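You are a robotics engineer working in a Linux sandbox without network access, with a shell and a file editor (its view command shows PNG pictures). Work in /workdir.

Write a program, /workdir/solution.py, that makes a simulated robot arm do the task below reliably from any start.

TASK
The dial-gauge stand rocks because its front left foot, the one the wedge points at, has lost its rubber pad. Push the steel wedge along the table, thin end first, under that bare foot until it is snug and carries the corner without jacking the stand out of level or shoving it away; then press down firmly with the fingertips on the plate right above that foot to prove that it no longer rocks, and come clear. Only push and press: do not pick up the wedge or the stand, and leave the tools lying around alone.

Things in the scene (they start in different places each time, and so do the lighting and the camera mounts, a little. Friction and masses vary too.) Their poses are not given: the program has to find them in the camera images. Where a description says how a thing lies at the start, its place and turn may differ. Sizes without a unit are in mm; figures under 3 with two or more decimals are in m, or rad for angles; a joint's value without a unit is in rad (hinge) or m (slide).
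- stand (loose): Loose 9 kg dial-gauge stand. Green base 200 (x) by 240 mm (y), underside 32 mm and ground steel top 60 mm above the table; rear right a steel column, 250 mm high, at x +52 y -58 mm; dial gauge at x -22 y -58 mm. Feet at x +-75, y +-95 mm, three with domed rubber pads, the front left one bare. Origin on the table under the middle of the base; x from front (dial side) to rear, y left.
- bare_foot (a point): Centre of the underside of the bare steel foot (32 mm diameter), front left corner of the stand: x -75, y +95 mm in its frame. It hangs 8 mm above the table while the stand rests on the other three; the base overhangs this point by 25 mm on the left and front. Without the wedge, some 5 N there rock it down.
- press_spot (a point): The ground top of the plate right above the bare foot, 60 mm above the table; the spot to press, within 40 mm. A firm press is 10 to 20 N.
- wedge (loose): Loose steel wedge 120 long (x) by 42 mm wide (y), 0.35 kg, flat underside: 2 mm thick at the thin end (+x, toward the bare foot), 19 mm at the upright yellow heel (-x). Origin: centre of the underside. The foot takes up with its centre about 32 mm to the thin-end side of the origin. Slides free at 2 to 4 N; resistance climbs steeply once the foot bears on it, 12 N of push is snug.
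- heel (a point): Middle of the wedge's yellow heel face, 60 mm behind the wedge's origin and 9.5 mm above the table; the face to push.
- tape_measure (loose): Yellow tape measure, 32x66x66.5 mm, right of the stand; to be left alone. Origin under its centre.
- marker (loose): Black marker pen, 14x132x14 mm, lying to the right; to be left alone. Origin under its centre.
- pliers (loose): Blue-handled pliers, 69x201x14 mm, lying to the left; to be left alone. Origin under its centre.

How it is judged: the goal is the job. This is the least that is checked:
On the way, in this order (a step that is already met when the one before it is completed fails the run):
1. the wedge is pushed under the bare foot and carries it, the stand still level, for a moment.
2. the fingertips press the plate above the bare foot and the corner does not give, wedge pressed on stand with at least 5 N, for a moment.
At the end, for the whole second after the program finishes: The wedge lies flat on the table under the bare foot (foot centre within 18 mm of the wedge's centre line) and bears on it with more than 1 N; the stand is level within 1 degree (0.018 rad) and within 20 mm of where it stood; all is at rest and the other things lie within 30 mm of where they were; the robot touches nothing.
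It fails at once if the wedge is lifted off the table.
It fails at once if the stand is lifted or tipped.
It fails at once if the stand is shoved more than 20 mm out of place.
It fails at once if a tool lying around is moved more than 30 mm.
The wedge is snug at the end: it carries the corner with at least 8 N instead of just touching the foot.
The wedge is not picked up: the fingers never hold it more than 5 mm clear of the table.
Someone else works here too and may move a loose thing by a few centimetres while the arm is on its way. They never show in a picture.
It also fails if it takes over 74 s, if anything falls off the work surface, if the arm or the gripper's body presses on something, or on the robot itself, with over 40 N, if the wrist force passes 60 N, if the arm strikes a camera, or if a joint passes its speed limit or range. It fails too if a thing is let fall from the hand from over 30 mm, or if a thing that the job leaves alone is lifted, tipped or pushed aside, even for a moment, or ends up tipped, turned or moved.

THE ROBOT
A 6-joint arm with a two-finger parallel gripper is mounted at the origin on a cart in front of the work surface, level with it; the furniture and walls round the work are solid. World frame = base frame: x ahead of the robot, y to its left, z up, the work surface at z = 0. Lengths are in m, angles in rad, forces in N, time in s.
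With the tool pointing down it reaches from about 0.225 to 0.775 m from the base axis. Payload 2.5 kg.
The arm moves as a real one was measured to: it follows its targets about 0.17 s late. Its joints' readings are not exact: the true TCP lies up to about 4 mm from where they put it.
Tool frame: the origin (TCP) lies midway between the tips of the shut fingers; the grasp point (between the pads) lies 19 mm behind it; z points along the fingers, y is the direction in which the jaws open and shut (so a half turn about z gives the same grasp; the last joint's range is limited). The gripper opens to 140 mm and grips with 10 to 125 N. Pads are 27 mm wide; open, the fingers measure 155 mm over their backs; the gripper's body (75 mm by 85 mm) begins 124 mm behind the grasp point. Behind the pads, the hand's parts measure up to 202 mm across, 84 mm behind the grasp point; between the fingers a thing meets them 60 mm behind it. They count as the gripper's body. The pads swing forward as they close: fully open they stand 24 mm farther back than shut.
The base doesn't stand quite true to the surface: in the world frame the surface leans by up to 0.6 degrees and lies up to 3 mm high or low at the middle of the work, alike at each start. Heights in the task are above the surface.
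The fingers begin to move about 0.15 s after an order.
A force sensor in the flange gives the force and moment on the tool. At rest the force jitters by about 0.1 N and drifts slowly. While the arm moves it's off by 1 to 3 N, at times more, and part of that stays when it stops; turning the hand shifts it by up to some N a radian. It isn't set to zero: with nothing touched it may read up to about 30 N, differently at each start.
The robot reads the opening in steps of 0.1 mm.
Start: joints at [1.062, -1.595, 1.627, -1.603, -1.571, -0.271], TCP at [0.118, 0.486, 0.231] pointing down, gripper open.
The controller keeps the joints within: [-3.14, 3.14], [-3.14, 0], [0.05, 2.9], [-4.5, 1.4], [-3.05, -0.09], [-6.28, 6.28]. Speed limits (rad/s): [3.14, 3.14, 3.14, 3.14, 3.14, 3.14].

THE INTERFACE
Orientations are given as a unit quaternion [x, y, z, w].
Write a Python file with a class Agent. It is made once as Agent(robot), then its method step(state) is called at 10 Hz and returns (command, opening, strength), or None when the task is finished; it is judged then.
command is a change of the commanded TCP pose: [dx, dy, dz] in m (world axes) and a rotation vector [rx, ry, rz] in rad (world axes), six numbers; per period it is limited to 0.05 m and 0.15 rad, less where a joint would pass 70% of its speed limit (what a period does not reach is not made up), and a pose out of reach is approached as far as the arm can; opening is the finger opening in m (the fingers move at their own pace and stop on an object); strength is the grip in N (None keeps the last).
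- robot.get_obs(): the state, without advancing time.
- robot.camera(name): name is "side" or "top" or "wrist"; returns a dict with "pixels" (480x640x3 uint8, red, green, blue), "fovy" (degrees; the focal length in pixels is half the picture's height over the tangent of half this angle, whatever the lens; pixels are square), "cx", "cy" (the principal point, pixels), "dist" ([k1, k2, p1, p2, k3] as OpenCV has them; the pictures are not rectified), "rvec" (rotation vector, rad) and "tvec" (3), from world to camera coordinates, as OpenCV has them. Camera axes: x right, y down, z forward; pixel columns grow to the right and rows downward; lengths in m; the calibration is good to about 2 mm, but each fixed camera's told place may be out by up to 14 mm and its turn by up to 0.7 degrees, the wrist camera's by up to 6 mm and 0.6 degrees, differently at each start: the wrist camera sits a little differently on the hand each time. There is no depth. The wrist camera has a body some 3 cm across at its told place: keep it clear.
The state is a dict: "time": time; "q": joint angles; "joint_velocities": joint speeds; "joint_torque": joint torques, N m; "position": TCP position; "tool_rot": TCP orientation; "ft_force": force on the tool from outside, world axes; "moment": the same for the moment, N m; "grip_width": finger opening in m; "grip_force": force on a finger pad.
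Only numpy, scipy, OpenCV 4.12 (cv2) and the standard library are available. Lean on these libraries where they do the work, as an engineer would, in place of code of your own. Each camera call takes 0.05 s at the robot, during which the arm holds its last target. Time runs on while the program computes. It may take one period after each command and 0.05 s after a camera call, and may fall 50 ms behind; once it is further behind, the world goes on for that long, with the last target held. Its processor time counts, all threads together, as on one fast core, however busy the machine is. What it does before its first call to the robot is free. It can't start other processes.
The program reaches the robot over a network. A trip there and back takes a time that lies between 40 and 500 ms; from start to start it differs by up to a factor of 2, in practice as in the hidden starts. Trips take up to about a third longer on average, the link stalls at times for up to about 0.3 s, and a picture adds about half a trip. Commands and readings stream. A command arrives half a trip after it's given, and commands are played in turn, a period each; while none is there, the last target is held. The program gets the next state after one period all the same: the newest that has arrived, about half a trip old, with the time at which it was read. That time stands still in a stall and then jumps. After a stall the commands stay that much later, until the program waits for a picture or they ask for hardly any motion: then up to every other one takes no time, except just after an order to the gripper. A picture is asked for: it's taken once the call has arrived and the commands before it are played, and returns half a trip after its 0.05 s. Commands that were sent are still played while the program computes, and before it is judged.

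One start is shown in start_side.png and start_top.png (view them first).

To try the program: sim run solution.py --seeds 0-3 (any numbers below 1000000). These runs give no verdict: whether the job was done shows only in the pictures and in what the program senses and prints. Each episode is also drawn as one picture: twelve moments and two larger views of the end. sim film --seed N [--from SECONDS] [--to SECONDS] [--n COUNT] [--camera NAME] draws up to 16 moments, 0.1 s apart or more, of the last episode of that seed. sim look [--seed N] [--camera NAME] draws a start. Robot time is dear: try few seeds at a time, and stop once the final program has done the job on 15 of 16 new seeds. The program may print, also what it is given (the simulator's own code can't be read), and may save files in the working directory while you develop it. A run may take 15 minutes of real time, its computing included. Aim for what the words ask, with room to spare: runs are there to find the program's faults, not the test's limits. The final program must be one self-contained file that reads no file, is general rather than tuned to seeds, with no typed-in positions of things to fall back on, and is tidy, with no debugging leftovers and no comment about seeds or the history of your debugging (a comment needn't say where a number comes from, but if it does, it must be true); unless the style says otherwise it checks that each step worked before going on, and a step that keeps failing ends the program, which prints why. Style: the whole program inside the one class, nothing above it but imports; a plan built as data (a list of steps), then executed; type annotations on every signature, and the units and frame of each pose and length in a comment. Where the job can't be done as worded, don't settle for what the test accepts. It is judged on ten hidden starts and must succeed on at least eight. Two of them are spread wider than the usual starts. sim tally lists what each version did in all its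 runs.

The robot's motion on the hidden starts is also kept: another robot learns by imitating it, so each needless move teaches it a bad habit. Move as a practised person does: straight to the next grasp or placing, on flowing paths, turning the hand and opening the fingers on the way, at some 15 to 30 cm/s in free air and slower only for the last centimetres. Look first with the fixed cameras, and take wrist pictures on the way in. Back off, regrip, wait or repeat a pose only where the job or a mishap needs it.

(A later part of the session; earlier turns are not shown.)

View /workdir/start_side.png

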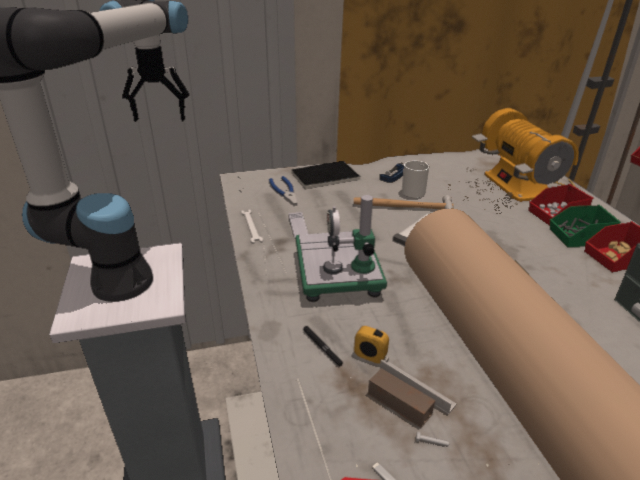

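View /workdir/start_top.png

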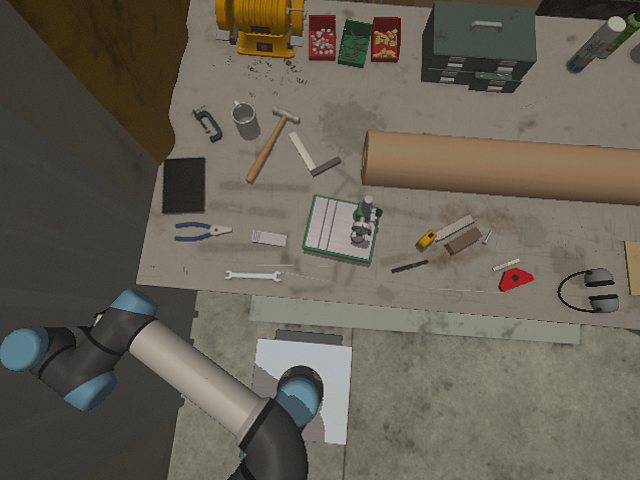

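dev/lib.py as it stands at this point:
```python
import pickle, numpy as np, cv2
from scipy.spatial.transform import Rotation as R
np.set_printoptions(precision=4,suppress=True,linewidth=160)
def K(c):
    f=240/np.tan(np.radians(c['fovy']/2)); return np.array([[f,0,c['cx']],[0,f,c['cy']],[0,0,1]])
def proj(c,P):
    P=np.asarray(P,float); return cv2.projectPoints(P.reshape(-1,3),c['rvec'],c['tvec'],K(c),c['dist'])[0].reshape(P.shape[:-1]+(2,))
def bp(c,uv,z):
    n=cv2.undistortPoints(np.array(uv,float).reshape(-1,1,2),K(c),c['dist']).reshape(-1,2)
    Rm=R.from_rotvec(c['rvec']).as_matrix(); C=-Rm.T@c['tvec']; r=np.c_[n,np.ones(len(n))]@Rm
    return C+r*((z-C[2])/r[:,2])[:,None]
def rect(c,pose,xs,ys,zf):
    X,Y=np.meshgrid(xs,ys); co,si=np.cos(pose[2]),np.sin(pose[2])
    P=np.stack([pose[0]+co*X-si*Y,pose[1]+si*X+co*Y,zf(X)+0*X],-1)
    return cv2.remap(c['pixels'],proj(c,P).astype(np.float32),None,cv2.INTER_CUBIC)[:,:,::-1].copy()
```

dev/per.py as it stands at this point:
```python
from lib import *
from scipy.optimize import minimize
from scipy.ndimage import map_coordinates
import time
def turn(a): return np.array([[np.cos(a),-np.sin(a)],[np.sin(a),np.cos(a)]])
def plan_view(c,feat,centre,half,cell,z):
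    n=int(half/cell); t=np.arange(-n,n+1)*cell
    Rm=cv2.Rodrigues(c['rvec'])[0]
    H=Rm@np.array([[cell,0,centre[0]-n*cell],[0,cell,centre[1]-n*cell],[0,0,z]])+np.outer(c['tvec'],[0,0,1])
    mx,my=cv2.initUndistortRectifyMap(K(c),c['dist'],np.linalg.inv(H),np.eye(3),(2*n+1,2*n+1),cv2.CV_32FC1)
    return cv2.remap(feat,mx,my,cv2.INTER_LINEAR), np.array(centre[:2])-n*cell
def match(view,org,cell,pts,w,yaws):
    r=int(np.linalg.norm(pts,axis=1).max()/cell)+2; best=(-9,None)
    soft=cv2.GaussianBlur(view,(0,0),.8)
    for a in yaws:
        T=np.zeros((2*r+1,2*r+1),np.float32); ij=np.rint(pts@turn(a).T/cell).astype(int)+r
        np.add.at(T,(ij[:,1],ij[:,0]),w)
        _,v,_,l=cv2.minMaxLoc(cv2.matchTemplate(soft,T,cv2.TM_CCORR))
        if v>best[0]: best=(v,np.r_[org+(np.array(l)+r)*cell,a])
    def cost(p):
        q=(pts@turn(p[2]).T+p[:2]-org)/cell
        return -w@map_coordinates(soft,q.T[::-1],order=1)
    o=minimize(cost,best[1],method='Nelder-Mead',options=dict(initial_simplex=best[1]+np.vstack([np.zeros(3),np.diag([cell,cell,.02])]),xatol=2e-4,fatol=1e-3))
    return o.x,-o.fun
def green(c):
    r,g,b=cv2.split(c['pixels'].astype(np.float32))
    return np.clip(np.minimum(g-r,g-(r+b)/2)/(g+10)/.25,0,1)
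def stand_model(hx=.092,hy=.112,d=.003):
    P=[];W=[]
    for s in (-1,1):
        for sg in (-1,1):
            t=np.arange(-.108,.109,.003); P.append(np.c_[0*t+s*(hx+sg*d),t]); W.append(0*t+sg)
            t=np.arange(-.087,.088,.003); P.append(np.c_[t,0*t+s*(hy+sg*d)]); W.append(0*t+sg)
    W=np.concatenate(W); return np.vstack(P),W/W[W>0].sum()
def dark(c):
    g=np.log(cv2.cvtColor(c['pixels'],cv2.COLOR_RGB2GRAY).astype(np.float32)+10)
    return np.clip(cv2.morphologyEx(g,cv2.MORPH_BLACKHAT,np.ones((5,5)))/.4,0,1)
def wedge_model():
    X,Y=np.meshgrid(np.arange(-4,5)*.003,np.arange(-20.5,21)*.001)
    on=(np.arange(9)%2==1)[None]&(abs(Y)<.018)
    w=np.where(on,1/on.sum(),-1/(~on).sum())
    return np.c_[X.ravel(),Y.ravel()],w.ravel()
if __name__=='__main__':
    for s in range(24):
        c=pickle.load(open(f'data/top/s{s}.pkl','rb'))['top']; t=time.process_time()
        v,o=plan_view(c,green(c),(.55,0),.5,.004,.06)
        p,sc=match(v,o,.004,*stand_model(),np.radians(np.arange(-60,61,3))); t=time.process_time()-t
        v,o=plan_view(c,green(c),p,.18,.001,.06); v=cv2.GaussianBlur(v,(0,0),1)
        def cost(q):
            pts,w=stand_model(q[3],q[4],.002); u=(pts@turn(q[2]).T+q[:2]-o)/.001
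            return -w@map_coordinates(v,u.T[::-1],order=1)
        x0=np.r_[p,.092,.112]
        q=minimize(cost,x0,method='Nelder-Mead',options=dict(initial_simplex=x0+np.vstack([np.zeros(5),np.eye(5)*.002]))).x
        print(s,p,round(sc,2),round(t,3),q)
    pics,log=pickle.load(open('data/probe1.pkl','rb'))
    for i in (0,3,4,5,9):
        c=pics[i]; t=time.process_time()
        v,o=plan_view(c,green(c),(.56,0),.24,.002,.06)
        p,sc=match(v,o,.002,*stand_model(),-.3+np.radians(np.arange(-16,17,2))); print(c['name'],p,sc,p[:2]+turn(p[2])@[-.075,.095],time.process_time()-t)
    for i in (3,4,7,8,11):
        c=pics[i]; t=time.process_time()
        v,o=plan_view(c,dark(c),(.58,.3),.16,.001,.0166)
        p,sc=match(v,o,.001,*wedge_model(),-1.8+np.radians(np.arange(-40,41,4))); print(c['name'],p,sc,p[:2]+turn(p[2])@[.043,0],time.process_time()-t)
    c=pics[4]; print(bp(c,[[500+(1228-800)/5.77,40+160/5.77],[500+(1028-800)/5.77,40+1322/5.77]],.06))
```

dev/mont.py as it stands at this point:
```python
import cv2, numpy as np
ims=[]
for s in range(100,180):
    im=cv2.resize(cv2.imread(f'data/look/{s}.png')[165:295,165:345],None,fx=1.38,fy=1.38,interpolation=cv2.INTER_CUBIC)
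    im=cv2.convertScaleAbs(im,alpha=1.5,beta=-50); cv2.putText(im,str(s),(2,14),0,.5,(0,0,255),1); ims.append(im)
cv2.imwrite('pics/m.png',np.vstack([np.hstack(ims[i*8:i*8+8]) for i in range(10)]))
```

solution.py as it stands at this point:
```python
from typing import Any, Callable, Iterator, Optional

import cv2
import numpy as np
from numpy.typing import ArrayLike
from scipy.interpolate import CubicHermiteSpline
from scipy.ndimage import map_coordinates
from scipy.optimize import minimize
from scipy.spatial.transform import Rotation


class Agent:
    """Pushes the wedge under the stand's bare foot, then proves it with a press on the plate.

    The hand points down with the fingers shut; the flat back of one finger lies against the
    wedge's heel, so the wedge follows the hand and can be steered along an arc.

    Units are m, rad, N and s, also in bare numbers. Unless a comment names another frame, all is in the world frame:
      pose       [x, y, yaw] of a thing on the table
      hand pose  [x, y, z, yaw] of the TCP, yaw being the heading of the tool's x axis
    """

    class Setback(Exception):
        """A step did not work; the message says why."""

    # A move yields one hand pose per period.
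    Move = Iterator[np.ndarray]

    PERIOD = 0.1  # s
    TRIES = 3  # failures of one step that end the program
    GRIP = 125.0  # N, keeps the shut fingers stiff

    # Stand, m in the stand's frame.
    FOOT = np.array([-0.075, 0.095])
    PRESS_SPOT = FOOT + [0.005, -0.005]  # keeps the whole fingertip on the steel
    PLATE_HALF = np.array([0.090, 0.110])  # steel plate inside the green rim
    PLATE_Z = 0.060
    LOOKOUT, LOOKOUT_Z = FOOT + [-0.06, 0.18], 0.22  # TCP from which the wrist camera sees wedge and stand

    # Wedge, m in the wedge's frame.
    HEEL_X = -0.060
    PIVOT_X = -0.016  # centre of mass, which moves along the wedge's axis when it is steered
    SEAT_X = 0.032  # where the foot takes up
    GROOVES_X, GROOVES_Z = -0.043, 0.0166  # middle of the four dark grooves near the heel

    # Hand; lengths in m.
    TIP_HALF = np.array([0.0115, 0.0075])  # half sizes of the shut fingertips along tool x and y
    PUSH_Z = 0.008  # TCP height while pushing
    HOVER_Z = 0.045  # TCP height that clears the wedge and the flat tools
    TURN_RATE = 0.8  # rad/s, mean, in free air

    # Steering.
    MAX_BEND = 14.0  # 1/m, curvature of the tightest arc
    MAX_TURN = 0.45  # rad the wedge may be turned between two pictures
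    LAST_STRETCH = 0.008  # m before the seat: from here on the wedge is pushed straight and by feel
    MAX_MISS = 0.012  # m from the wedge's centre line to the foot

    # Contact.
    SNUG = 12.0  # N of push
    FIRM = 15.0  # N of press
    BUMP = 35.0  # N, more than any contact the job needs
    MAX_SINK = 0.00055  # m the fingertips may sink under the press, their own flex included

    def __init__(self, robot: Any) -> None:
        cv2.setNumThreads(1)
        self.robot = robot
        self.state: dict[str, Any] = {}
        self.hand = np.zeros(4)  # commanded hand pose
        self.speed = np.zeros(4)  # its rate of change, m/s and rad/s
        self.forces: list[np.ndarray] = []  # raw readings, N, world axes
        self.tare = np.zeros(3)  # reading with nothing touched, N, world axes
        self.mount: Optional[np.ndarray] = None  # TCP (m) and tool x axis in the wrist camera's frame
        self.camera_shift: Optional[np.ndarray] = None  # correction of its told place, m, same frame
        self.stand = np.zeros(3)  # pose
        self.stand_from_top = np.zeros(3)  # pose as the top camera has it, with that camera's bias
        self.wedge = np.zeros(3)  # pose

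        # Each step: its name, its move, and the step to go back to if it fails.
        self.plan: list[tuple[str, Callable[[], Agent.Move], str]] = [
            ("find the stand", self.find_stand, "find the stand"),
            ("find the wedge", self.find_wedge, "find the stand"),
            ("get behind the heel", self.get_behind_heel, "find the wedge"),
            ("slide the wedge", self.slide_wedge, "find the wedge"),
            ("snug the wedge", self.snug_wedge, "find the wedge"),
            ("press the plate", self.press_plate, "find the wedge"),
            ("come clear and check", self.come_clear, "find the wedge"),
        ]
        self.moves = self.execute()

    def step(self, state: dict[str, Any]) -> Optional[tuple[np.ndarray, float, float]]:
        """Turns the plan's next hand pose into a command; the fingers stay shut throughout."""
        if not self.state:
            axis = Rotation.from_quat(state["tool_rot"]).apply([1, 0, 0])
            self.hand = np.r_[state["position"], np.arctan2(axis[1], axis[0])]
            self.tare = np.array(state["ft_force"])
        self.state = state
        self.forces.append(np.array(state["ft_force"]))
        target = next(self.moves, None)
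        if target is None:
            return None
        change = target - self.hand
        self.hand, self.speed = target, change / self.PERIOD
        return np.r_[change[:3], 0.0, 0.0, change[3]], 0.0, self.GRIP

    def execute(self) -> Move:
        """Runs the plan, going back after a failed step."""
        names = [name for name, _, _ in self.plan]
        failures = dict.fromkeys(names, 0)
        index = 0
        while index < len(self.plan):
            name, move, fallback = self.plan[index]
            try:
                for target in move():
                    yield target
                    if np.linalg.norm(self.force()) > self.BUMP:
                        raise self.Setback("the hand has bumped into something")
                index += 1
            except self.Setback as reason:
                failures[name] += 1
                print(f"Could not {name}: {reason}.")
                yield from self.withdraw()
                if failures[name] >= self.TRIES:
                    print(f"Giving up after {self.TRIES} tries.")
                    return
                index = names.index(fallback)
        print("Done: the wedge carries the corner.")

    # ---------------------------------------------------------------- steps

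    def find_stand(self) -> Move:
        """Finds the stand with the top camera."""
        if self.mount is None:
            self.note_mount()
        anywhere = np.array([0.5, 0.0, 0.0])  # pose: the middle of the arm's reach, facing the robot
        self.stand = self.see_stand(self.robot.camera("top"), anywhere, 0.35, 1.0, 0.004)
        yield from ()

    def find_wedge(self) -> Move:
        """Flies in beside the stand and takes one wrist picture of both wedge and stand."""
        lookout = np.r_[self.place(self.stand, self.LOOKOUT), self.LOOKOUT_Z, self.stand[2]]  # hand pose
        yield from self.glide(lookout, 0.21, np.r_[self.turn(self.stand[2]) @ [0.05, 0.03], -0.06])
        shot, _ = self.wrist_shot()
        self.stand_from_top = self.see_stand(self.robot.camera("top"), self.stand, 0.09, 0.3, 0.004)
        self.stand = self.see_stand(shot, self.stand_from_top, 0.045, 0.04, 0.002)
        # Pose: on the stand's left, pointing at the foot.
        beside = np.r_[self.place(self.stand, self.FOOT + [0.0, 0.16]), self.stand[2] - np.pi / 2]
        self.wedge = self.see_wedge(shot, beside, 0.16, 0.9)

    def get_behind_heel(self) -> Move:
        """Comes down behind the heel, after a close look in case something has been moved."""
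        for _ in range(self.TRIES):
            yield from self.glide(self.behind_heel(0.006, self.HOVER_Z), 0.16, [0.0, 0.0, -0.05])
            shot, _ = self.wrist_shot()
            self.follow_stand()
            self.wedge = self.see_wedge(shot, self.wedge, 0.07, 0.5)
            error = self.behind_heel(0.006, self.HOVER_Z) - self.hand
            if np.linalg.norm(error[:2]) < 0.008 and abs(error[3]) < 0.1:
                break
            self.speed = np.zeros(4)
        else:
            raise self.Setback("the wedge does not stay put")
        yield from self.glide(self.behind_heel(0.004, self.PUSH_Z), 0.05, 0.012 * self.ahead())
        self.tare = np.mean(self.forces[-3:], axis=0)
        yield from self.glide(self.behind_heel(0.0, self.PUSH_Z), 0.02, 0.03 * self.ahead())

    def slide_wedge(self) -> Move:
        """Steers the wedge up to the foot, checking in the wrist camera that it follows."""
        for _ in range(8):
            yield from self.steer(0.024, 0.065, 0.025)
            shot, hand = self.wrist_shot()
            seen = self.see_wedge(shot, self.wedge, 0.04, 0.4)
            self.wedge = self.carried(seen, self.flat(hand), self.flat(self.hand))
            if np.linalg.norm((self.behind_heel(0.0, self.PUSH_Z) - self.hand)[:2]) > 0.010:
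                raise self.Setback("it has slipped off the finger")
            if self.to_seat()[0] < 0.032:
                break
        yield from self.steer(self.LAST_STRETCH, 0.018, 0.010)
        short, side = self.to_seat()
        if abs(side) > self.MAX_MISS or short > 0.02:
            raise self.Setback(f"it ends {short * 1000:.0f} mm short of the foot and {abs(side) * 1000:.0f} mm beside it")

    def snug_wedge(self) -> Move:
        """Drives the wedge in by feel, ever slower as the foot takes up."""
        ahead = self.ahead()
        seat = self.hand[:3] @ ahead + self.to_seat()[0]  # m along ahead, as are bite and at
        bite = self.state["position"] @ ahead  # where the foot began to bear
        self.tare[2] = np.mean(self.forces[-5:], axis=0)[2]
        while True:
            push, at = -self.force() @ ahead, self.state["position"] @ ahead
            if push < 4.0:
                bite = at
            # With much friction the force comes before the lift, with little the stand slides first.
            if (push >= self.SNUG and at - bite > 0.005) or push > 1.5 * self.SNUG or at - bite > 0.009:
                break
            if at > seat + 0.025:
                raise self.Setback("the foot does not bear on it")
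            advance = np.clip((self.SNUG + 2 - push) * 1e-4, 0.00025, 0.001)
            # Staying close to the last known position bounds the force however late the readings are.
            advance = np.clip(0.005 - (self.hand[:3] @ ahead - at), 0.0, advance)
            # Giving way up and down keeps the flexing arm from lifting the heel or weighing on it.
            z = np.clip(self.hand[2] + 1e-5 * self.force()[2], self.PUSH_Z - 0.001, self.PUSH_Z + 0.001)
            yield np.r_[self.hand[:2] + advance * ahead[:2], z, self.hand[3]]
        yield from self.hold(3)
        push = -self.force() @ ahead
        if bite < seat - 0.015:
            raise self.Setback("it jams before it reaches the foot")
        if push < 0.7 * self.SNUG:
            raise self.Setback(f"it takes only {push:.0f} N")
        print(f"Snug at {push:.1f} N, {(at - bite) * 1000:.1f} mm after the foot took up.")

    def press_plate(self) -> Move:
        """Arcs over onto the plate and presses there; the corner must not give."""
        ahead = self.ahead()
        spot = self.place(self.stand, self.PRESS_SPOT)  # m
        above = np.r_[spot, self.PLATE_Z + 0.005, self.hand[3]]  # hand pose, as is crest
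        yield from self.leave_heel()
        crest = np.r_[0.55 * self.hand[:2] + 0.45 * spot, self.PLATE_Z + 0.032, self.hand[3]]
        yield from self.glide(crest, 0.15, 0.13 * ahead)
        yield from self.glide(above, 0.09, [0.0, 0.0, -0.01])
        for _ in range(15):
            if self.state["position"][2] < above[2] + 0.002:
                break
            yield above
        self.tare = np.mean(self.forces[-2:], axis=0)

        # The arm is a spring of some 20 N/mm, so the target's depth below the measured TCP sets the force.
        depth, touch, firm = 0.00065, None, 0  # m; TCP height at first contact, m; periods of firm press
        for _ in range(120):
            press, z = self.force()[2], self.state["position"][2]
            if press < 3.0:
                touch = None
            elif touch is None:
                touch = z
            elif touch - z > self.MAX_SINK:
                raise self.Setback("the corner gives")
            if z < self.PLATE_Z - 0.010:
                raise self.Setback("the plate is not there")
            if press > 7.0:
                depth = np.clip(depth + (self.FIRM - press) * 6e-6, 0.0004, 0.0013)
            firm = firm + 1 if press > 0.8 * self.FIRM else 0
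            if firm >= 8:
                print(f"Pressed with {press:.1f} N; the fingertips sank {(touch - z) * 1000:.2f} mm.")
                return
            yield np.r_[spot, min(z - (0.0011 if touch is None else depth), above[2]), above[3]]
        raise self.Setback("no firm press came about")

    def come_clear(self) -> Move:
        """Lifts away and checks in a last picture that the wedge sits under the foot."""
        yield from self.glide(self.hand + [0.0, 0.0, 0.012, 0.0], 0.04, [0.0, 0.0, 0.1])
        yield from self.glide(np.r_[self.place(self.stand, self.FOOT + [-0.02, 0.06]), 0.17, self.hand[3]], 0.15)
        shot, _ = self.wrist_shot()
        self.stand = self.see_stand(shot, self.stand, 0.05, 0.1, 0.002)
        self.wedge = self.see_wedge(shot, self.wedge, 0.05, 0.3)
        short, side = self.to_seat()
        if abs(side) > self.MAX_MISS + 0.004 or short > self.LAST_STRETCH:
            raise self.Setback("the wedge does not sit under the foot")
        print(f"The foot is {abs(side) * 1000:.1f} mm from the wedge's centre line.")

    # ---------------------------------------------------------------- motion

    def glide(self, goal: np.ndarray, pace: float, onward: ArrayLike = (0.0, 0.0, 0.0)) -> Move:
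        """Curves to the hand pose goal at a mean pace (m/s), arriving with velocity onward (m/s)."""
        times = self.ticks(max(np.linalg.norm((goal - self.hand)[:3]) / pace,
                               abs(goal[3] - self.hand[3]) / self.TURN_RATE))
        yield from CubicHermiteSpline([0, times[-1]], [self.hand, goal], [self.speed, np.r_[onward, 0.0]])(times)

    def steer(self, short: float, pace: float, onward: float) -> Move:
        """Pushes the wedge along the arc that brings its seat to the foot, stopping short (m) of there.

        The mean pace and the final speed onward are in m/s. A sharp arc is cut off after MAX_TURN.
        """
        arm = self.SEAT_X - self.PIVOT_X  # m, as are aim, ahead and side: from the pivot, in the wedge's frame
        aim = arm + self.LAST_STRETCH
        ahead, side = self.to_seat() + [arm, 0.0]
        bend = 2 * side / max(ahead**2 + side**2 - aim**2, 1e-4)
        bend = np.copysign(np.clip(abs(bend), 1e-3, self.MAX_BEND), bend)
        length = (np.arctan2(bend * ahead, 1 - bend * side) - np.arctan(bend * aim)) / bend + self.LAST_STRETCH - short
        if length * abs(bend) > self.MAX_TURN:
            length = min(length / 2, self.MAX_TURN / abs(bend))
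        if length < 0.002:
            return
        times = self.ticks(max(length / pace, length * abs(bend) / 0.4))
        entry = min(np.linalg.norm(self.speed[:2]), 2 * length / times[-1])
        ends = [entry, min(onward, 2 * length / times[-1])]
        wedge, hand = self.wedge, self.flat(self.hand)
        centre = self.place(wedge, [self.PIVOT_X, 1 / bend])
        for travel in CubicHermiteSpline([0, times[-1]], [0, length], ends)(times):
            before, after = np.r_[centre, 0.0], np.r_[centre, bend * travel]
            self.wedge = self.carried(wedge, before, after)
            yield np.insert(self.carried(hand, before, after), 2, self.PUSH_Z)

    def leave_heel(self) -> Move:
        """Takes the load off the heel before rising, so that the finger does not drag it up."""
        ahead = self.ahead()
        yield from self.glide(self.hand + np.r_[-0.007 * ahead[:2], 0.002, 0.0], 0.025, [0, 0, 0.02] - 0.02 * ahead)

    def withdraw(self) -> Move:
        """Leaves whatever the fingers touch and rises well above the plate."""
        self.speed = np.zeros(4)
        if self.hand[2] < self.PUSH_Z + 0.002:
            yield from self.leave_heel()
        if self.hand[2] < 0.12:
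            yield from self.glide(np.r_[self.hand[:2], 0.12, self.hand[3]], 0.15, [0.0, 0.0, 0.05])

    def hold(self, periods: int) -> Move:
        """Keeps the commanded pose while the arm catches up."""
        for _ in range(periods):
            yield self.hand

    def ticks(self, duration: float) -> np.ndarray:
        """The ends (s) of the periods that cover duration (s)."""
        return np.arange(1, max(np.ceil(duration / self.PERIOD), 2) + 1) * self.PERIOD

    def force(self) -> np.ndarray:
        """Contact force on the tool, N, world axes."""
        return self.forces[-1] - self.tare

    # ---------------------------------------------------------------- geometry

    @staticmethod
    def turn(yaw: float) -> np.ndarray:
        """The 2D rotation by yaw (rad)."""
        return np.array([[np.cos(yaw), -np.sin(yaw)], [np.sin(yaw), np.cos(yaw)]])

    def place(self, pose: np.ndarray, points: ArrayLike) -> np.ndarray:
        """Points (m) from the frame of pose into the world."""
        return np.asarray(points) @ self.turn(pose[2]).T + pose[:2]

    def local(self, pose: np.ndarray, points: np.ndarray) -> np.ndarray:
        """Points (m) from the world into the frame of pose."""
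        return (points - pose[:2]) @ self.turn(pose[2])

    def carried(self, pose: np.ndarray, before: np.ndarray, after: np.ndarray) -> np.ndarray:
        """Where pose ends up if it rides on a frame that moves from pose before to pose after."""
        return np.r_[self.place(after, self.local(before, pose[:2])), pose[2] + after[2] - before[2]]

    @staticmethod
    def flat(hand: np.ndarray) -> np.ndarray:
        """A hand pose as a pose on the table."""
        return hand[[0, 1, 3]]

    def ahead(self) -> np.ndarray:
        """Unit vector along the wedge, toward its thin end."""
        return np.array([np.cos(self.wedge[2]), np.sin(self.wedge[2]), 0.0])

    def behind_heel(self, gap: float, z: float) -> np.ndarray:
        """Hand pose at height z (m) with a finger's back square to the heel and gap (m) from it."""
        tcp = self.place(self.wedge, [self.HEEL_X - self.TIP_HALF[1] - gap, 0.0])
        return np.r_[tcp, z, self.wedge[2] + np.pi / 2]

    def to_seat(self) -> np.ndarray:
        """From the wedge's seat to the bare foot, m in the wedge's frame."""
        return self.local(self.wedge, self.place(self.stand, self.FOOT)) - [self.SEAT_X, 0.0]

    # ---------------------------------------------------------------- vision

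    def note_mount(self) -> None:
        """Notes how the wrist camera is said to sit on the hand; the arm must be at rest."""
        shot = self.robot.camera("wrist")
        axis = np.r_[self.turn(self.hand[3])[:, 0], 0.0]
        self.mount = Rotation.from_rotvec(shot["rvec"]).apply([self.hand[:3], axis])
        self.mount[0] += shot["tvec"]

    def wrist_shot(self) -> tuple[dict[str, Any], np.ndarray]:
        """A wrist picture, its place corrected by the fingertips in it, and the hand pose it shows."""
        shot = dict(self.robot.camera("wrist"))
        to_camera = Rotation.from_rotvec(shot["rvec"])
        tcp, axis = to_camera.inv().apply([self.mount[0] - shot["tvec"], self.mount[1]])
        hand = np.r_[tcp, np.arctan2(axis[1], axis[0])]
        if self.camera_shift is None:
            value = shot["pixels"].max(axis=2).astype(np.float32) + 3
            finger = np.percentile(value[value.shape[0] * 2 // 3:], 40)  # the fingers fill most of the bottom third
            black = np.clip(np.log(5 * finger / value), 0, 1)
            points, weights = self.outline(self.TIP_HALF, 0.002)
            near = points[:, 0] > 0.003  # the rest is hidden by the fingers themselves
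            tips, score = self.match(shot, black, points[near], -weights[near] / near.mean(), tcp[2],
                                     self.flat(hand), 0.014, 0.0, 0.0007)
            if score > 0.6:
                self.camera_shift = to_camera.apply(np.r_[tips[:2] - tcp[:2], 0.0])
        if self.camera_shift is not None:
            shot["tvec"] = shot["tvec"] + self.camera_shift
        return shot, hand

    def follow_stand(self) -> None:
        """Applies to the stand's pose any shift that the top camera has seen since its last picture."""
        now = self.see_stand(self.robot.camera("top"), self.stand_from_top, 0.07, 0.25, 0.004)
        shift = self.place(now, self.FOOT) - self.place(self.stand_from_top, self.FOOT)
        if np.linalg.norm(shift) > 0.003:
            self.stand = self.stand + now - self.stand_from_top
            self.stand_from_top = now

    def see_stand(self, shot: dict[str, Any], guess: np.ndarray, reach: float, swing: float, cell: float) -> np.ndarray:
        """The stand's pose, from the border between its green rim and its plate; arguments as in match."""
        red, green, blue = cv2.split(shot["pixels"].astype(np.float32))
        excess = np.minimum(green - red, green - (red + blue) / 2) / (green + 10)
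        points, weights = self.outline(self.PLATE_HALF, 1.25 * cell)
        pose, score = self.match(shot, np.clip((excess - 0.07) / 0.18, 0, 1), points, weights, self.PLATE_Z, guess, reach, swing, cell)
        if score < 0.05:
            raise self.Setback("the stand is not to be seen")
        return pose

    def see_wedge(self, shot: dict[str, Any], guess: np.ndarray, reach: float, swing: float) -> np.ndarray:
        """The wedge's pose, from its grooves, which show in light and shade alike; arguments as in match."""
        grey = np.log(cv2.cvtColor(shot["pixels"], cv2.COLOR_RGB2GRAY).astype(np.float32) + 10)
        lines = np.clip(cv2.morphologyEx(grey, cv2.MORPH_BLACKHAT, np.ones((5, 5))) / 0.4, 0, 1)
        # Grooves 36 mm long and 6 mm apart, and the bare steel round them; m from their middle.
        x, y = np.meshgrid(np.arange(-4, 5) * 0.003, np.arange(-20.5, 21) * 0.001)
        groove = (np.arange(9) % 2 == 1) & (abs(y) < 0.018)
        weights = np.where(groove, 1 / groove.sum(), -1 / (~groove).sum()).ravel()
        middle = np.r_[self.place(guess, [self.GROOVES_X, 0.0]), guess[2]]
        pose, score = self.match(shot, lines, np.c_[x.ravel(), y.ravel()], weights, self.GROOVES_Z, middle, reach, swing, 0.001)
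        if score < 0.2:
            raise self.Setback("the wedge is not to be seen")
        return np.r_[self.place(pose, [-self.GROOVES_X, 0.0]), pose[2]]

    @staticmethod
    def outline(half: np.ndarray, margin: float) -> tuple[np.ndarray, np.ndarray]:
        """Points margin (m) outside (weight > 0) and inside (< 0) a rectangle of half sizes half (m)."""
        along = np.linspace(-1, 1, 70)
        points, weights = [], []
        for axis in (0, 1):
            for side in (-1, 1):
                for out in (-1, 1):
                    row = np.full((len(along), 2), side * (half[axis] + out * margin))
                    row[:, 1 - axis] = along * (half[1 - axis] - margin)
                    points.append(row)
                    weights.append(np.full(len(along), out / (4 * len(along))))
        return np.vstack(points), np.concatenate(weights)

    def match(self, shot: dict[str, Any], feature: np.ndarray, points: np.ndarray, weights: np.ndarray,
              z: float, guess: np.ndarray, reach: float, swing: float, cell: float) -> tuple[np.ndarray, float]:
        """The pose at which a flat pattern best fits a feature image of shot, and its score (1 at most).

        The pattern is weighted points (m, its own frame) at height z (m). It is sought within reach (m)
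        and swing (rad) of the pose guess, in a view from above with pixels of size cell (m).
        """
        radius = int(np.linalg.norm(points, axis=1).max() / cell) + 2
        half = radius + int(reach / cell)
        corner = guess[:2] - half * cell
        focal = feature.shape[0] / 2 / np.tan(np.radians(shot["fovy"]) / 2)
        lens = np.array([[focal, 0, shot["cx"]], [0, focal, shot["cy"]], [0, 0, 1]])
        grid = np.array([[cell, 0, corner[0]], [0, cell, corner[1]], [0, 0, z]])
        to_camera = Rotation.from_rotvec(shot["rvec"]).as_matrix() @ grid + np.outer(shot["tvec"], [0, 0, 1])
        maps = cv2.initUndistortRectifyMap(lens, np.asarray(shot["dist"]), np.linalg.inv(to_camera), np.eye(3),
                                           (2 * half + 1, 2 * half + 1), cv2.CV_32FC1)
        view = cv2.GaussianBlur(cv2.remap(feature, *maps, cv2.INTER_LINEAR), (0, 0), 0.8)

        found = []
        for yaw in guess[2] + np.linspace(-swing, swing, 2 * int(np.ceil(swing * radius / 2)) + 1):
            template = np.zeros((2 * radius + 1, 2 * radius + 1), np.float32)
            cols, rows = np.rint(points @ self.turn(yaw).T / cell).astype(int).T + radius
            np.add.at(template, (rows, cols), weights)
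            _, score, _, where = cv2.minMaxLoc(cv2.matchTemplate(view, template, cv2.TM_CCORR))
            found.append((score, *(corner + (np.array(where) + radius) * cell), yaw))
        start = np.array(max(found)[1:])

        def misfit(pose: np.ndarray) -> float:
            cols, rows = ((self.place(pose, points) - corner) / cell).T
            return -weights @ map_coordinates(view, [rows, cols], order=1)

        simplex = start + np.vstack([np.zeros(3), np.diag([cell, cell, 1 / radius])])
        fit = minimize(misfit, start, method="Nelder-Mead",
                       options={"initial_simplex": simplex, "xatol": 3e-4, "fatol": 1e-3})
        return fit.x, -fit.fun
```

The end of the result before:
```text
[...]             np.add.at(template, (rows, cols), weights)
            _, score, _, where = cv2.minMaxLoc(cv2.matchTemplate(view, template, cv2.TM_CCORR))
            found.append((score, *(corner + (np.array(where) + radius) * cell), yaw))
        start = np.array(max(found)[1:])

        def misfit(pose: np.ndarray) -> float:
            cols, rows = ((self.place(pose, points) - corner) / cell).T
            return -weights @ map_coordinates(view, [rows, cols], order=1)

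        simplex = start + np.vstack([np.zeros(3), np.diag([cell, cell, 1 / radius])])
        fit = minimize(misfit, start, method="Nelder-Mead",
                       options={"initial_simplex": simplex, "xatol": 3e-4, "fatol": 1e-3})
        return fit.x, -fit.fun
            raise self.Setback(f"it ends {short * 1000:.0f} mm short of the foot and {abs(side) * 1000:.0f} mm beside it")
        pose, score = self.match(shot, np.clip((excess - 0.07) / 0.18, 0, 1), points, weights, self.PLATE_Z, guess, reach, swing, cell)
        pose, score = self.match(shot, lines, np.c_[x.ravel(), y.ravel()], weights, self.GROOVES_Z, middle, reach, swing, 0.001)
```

```bash
cd /workdir; python3 - <<'E'
s=open('solution.py').read()
def rep(a,b):
    global s
    assert s.count(a)==1,a
    s=s.replace(a,b)
rep('''raise self.Setback(f"it ends {short * 1000:.0f} mm short of the foot and {abs(side) * 1000:.0f} mm beside it")''',
    '''raise self.Setback(f"it is {short * 1000:.0f} mm short of its seat and {abs(side) * 1000:.0f} mm off line")''')
rep('''        pose, score = self.match(shot, np.clip((excess - 0.07) / 0.18, 0, 1), points, weights, self.PLATE_Z, guess, reach, swing, cell)
        if score < 0.05:''','''        pose, score = self.match(shot, rim, points, weights, self.PLATE_Z, guess, reach, swing, cell)
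        if score < 0.1:''')
rep('''/ (green + 10)
''','''/ (green + 10)
        rim = np.clip((excess - 0.07) / 0.18, 0, 1)
''')
rep('''        middle = np.r_[self.place(guess, [self.GROOVES_X, 0.0]), guess[2]]
        pose, score = self.match(shot, lines, np.c_[x.ravel(), y.ravel()], weights,''','''        points = np.c_[x.ravel(), y.ravel()]
        middle = np.r_[self.place(guess, [self.GROOVES_X, 0.0]), guess[2]]  # pose of the grooves
        pose, score = self.match(shot, lines, points, weights,''')
rep('''    Units are m, rad, N and s, also in bare numbers. Unless a comment names another frame, all is in the world frame:
''','''    Units are m, rad, N and s throughout, in the world frame unless a comment names another:
''')
rep('''    LOOKOUT, LOOKOUT_Z = FOOT + [-0.06, 0.18], 0.22  # TCP from which the wrist camera sees wedge and stand
''','''    # TCP places from which the wrist camera sees both wedge and stand, one for each try.
    LOOKOUTS = FOOT + np.array([[-0.06, 0.18], [-0.11, 0.19], [-0.01, 0.19]])
    LOOKOUT_Z = 0.22
''')
rep('''        lookout = np.r_[self.place(self.stand, self.LOOKOUT), self.LOOKOUT_Z, self.stand[2]]  # hand pose
''','''        place = self.place(self.stand, self.LOOKOUTS[self.failures["find the wedge"]])  # m
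        lookout = np.r_[place, self.LOOKOUT_Z, self.stand[2]]  # hand pose
''')
rep('''        names = [name for name, _, _ in self.plan]
        failures = dict.fromkeys(names, 0)
''','''        names = [name for name, _, _ in self.plan]
''')
rep("                failures[name] += 1","                self.failures[name] += 1")
rep("if failures[name] >=","if self.failures[name] >=")
rep('''        self.moves = self.execute()
''','''        self.failures = {name: 0 for name, _, _ in self.plan}
        self.moves = self.execute()
''')
rep('''        bend = 2 * side / max(ahead**2 + side**2 - aim**2, 1e-4)
''','''        bend = 2 * side / max(ahead**2 + side**2 - aim**2, 1e-4)  # 1/m, positive to the left
''')
rep('''        length = (np.arctan2(bend * ahead, 1 - bend * side) - np.arctan(bend * aim)) / bend + self.LAST_STRETCH - short
''','''        angle = np.arctan2(bend * ahead, 1 - bend * side) - np.arctan(bend * aim)
        length = angle / bend + self.LAST_STRETCH - short  # m along the arc
''')
rep('''        centre = self.place(wedge, [self.PIVOT_X, 1 / bend])
''','''        centre = self.place(wedge, [self.PIVOT_X, 1 / bend])  # of the arc, m
''')
open('solution.py','w').write(s)
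E
awk 'length>120' solution.py
cat > dev/fp.py <<'E'
from lib import *
import sys,glob,time; sys.path.insert(0,'.')
from solution import Agent
class A(Agent):
    def match(s,*a):
        r=Agent.match(s,*a); s.sc=r[1]; return r
a=A(None)
for f in sorted(glob.glob('data/run/s*.pkl')):
    pics,log=pickle.load(open(f,'rb'))
    T=[c for c in pics if c['name']=='top']; W=[c for c in pics if c['name']=='wrist' and c['t']>1]
    s0=a.see_stand(T[0],np.array([.5,0,0]),.35,1,.004); t=time.process_time(); sw=a.see_stand(W[0],s0,.045,.04,.002); t1=time.process_time()-t
    g=np.r_[a.place(sw,a.FOOT+[0,.16]),sw[2]-np.pi/2]; w=a.see_wedge(W[0],g,.16,.9); sc=a.sc; t2=time.process_time()-t-t1
    c=dict(W[0]); im=c['pixels'].copy(); m=np.zeros((480,640),np.uint8)
    cv2.fillPoly(m,[np.rint(proj(c,np.c_[a.place(w,[[-.062,-.023],[-.025,-.023],[-.025,.023],[-.062,.023]]),[.017]*4])).astype(np.int32)],255)
    c['pixels']=cv2.inpaint(im,m,3,cv2.INPAINT_TELEA)
    try: a.see_wedge(c,g,.16,.9)
    except Agent.Setback: pass
    print(f,'true %.2f false %.2f'%(sc,a.sc),'grooves rel foot',a.local(sw,a.place(w,[-.043,0]))-a.FOOT,'rel yaw %.2f'%(w[2]-g[2]),'cpu %.2f %.2f'%(t1,t2))
print([round((a.see_stand(pickle.load(open(f'data/top/s{s}.pkl','rb'))['top'],np.array([.5,0,0]),.35,1,.004),a.sc)[1],2).item() for s in range(24)])
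E
python3 dev/fp.py
```

```text
data/run/s0.pkl true 0.54 false 0.18 grooves rel foot [0.0145 0.2166] rel yaw 0.09 cpu 0.03 0.06
data/run/s1.pkl true 0.53 false 0.07 grooves rel foot [-0.0093  0.1896] rel yaw -0.03 cpu 0.03 0.08
data/run/s110.pkl true 0.58 false 0.17 grooves rel foot [-0.018   0.2156] rel yaw 0.08 cpu 0.03 0.06
data/run/s13.pkl true 0.58 false 0.14 grooves rel foot [-0.0168  0.2189] rel yaw -0.19 cpu 0.03 0.11
data/run/s132.pkl true 0.33 false 0.11 grooves rel foot [0.0129 0.1995] rel yaw 0.18 cpu 0.03 0.08
data/run/s149.pkl true 0.49 false 0.16 grooves rel foot [-0.0102  0.1785] rel yaw 0.20 cpu 0.04 0.09
data/run/s158.pkl true 0.52 false 0.17 grooves rel foot [0.008  0.2193] rel yaw 0.19 cpu 0.04 0.09
data/run/s173.pkl true 0.50 false 0.15 grooves rel foot [-0.0047  0.2014] rel yaw -0.11 cpu 0.04 0.09
data/run/s179.pkl true 0.47 false 0.11 grooves rel foot [0.0072 0.1747] rel yaw 0.15 cpu 0.04 0.09
data/run/s2.pkl true 0.58 false 0.15 grooves rel foot [0.0128 0.2049] rel yaw -0.17 cpu 0.02 0.06
data/run/s3.pkl true 0.46 false 0.09 grooves rel foot [-0.0199  0.1908] rel yaw -0.13 cpu 0.02 0.07
[0.58, 0.54, 0.57, 0.56, 0.46, 0.52, 0.53, 0.54, 0.56, 0.56, 0.52, 0.53, 0.55, 0.59, 0.54, 0.55, 0.56, 0.46, 0.44, 0.51, 0.56, 0.59, 0.57, 0.55]
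```

```bash
cd /workdir; sed -i 's/if score < 0.2:/if score < 0.24:/' solution.py; sim run solution.py --seeds 5000-5007 | tee data/final1.txt | sed 's/peaks (.*)://' | grep -v printed
```

```text
seed 5000: ran (18.13 s)
   {'wrist_N': 16.96, 'joint_speed': 0.23}
    Snug at 12.9 N, 7.7 mm after the foot took up.
    Pressed with 16.1 N; the fingertips sank 0.14 mm.
    The foot is 0.2 mm from the wedge's centre line.
    Done: the wedge carries the corner.
seed 5001: ran (17.81 s)
   {'wrist_N': 16.87, 'joint_speed': 0.2}
    Snug at 13.6 N, 6.9 mm after the foot took up.
    Pressed with 15.1 N; the fingertips sank 0.12 mm.
    The foot is 4.3 mm from the wedge's centre line.
    Done: the wedge carries the corner.
seed 5002: ran (18.27 s)
   {'wrist_N': 16.82, 'joint_speed': 0.19}
    Snug at 13.8 N, 6.8 mm after the foot took up.
    Pressed with 15.4 N; the fingertips sank 0.16 mm.
    The foot is 2.6 mm from the wedge's centre line.
    Done: the wedge carries the corner.
seed 5003: ran (17.97 s)
   {'wrist_N': 16.57, 'joint_speed': 0.21}
    Snug at 12.2 N, 6.5 mm after the foot took up.
    Pressed with 14.9 N; the fingertips sank 0.09 mm.
    The foot is 2.8 mm from the wedge's centre line.
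    Done: the wedge carries the corner.
seed 5004: ran (17.33 s)
   {'wrist_N': 15.84, 'joint_speed': 0.2}
    Snug at 12.7 N, 6.9 mm after the foot took up.
    Pressed with 14.3 N; the fingertips sank 0.14 mm.
    The foot is 0.4 mm from the wedge's centre line.
    Done: the wedge carries the corner.
seed 5005: ran (19.09 s)
   {'wrist_N': 19.56, 'joint_speed': 0.26}
    Snug at 13.3 N, 8.5 mm after the foot took up.
    Pressed with 14.7 N; the fingertips sank 0.16 mm.
    The foot is 1.0 mm from the wedge's centre line.
    Done: the wedge carries the corner.
seed 5006: ran (18.79 s)
   {'wrist_N': 18.15, 'joint_speed': 0.23}
    Snug at 13.6 N, 6.6 mm after the foot took up.
    Pressed with 17.2 N; the fingertips sank 0.21 mm.
    The foot is 2.9 mm from the wedge's centre line.
    Done: the wedge carries the corner.
seed 5007: ran (18.72 s)
   {'wrist_N': 18.46, 'joint_speed': 0.25}
    Snug at 13.0 N, 7.3 mm after the foot took up.
    Pressed with 17.5 N; the fingertips sank 0.19 mm.
    The foot is 0.9 mm from the wedge's centre line.
    Done: the wedge carries the corner.
seed 5000 drawn, picture: /workdir/pics/film_88_5000.png
seed 5001 drawn, picture: /workdir/pics/film_88_5001.png
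seed 5002 drawn, picture: /workdir/pics/film_88_5002.png
seed 5003 drawn, picture: /workdir/pics/film_88_5003.png
seed 5004 drawn, picture: /workdir/pics/film_88_5004.png
seed 5005 drawn, picture: /workdir/pics/film_88_5005.png
seed 5006 drawn, picture: /workdir/pics/film_88_5006.png
seed 5007 drawn, picture: /workdir/pics/film_88_5007.png
8 run
```

```bash
cd /workdir; sim run solution.py --seeds 5008-5015 | tee data/final2.txt | sed 's/peaks (.*)://' | grep -v -E "printed|drawn"
python3 - <<'E'
import cv2,glob,numpy as np
o=[]
for s in range(5000,5016):
    f=glob.glob(f'pics/film_*_{s}.png')[0]; im=cv2.imread(f)
    a=np.hstack([im[675:1000,100:450],im[760:1085,730:1080]]); cv2.putText(a,str(s),(4,20),0,.7,(0,0,255),2); o.append(cv2.resize(a,None,fx=.7,fy=.7,interpolation=cv2.INTER_AREA))
cv2.imwrite('pics/m.png',np.vstack([np.hstack(o[i:i+4]) for i in range(0,16,4)]))
E
sim film --seed 5005 --from 3.5 --to 17.5 --n 16 --camera wrist
```

View /workdir/pics/m.png

```text
seed 5008: ran (17.53 s)
   {'wrist_N': 18.73, 'joint_speed': 0.24}
    Snug at 12.4 N, 7.4 mm after the foot took up.
    Pressed with 16.7 N; the fingertips sank 0.23 mm.
    The foot is 1.5 mm from the wedge's centre line.
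    Done: the wedge carries the corner.
seed 5009: ran (18.07 s)
   {'wrist_N': 15.38, 'joint_speed': 0.17}
    Snug at 13.0 N, 6.6 mm after the foot took up.
    Pressed with 14.0 N; the fingertips sank 0.15 mm.
    The foot is 1.9 mm from the wedge's centre line.
    Done: the wedge carries the corner.
seed 5010: ran (18.02 s)
   {'wrist_N': 18.61, 'joint_speed': 0.25}
    Snug at 13.1 N, 6.9 mm after the foot took up.
    Pressed with 17.2 N; the fingertips sank 0.20 mm.
    The foot is 4.1 mm from the wedge's centre line.
    Done: the wedge carries the corner.
seed 5011: ran (18.35 s)
   {'wrist_N': 18.79, 'joint_speed': 0.27}
    Snug at 13.8 N, 6.2 mm after the foot took up.
    Pressed with 17.0 N; the fingertips sank 0.17 mm.
    The foot is 1.7 mm from the wedge's centre line.
    Done: the wedge carries the corner.
seed 5012: ran (18.45 s)
   {'wrist_N': 19.29, 'joint_speed': 0.23}
    Snug at 13.6 N, 7.2 mm after the foot took up.
    Pressed with 17.7 N; the fingertips sank 0.23 mm.
    The foot is 2.5 mm from the wedge's centre line.
    Done: the wedge carries the corner.
seed 5013: ran (17.76 s)
   {'wrist_N': 18.79, 'joint_speed': 0.19}
    Snug at 12.7 N, 6.3 mm after the foot took up.
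    Pressed with 16.5 N; the fingertips sank 0.21 mm.
    The foot is 2.2 mm from the wedge's centre line.
    Done: the wedge carries the corner.
seed 5014: ran (17.73 s)
   {'wrist_N': 19.67, 'joint_speed': 0.24}
    Snug at 12.8 N, 7.2 mm after the foot took up.
    Pressed with 18.1 N; the fingertips sank 0.15 mm.
    The foot is 0.1 mm from the wedge's centre line.
    Done: the wedge carries the corner.
seed 5015: ran (18.0 s)
   {'wrist_N': 17.32, 'joint_speed': 0.22}
    Snug at 13.0 N, 7.3 mm after the foot took up.
    Pressed with 15.9 N; the fingertips sank 0.18 mm.
    The foot is 2.3 mm from the wedge's centre line.
    Done: the wedge carries the corner.
8 run
picture: /workdir/pics/part_0_5005.png
```

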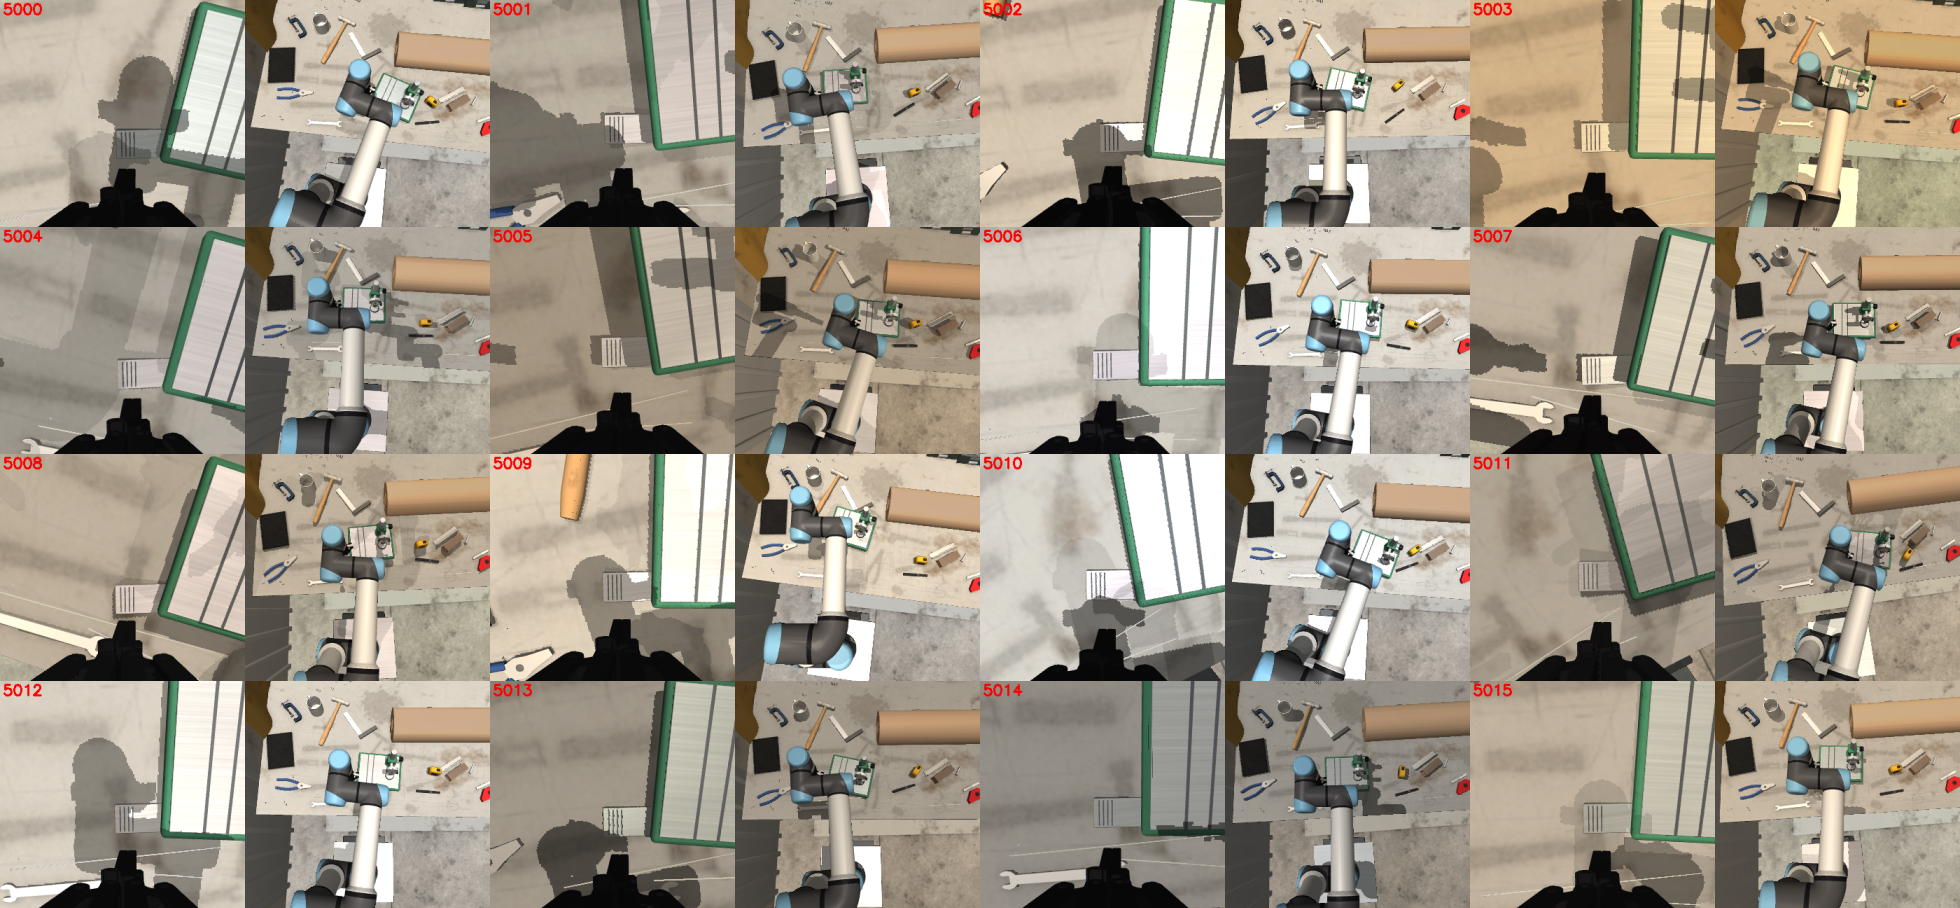

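View /workdir/pics/part_0_5005.png

```bash
cd /workdir; sim tally; grep -n -i -E "dev|seed|open\(|pickle" solution.py
```

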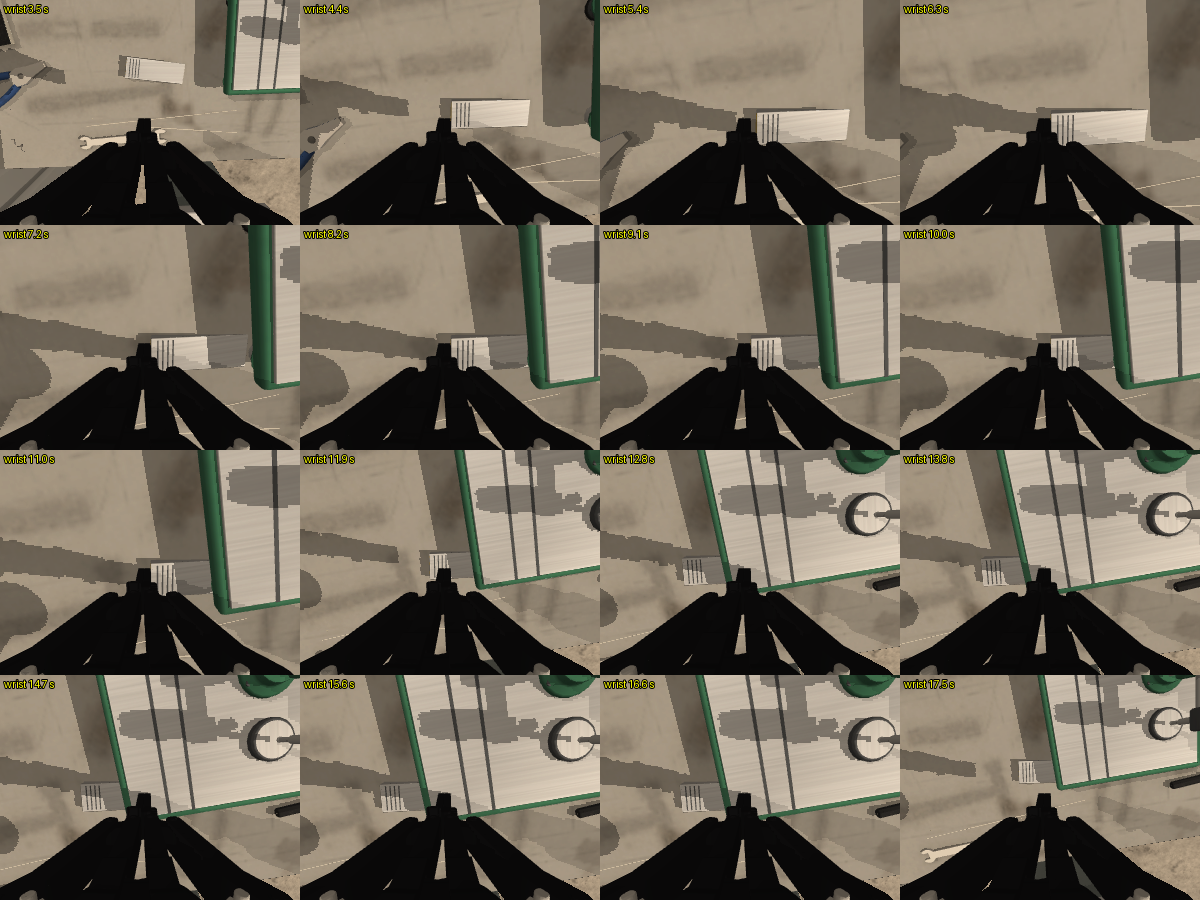

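```text
version 1, dev/probe.py: 1 runs, on seeds 0; peak wrist force 0 N, highest fall 0 mm, largest shift of a thing to be left alone 0 mm
version 2, dev/probe.py: 1 runs, on seeds 0; peak wrist force 1 N, highest fall 0 mm, largest shift of a thing to be left alone 0 mm
version 3, dev/grab.py: 40 runs, on seeds 0-39; peak wrist force 0 N, highest fall 0 mm, largest shift of a thing to be left alone 0 mm
version 4, dev/grab.py: 24 runs, on seeds 0-23; peak wrist force 0 N, highest fall 0 mm, largest shift of a thing to be left alone 0 mm
version 5, dev/logged.py: 1 runs, on seeds 0; peak wrist force 19 N, highest fall 0 mm, largest shift of a thing to be left alone 6 mm
version 6, dev/logged.py: 3 runs, on seeds 1-3; peak wrist force 20 N, highest fall 0 mm, largest shift of a thing to be left alone 1 mm
version 7, dev/logged.py: 1 runs, on seeds 13; peak wrist force 1 N, highest fall 0 mm, largest shift of a thing to be left alone 0 mm
version 8, dev/logged.py: 6 runs, on seeds 110,132,149,158,173,179; peak wrist force 20 N, highest fall 0 mm, largest shift of a thing to be left alone 1 mm
version 9, dev/logged.py: 2 runs, on seeds 173,179; peak wrist force 20 N, highest fall 0 mm, largest shift of a thing to be left alone 2 mm
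version 10, dev/logged.py: 1 runs, on seeds 13; peak wrist force 18 N, highest fall 0 mm, largest shift of a thing to be left alone 1 mm
version 11, solution.py as it stands: 16 runs, on seeds 5000-5015; peak wrist force 20 N, highest fall 0 mm, largest shift of a thing to be left alone 1 mm
```

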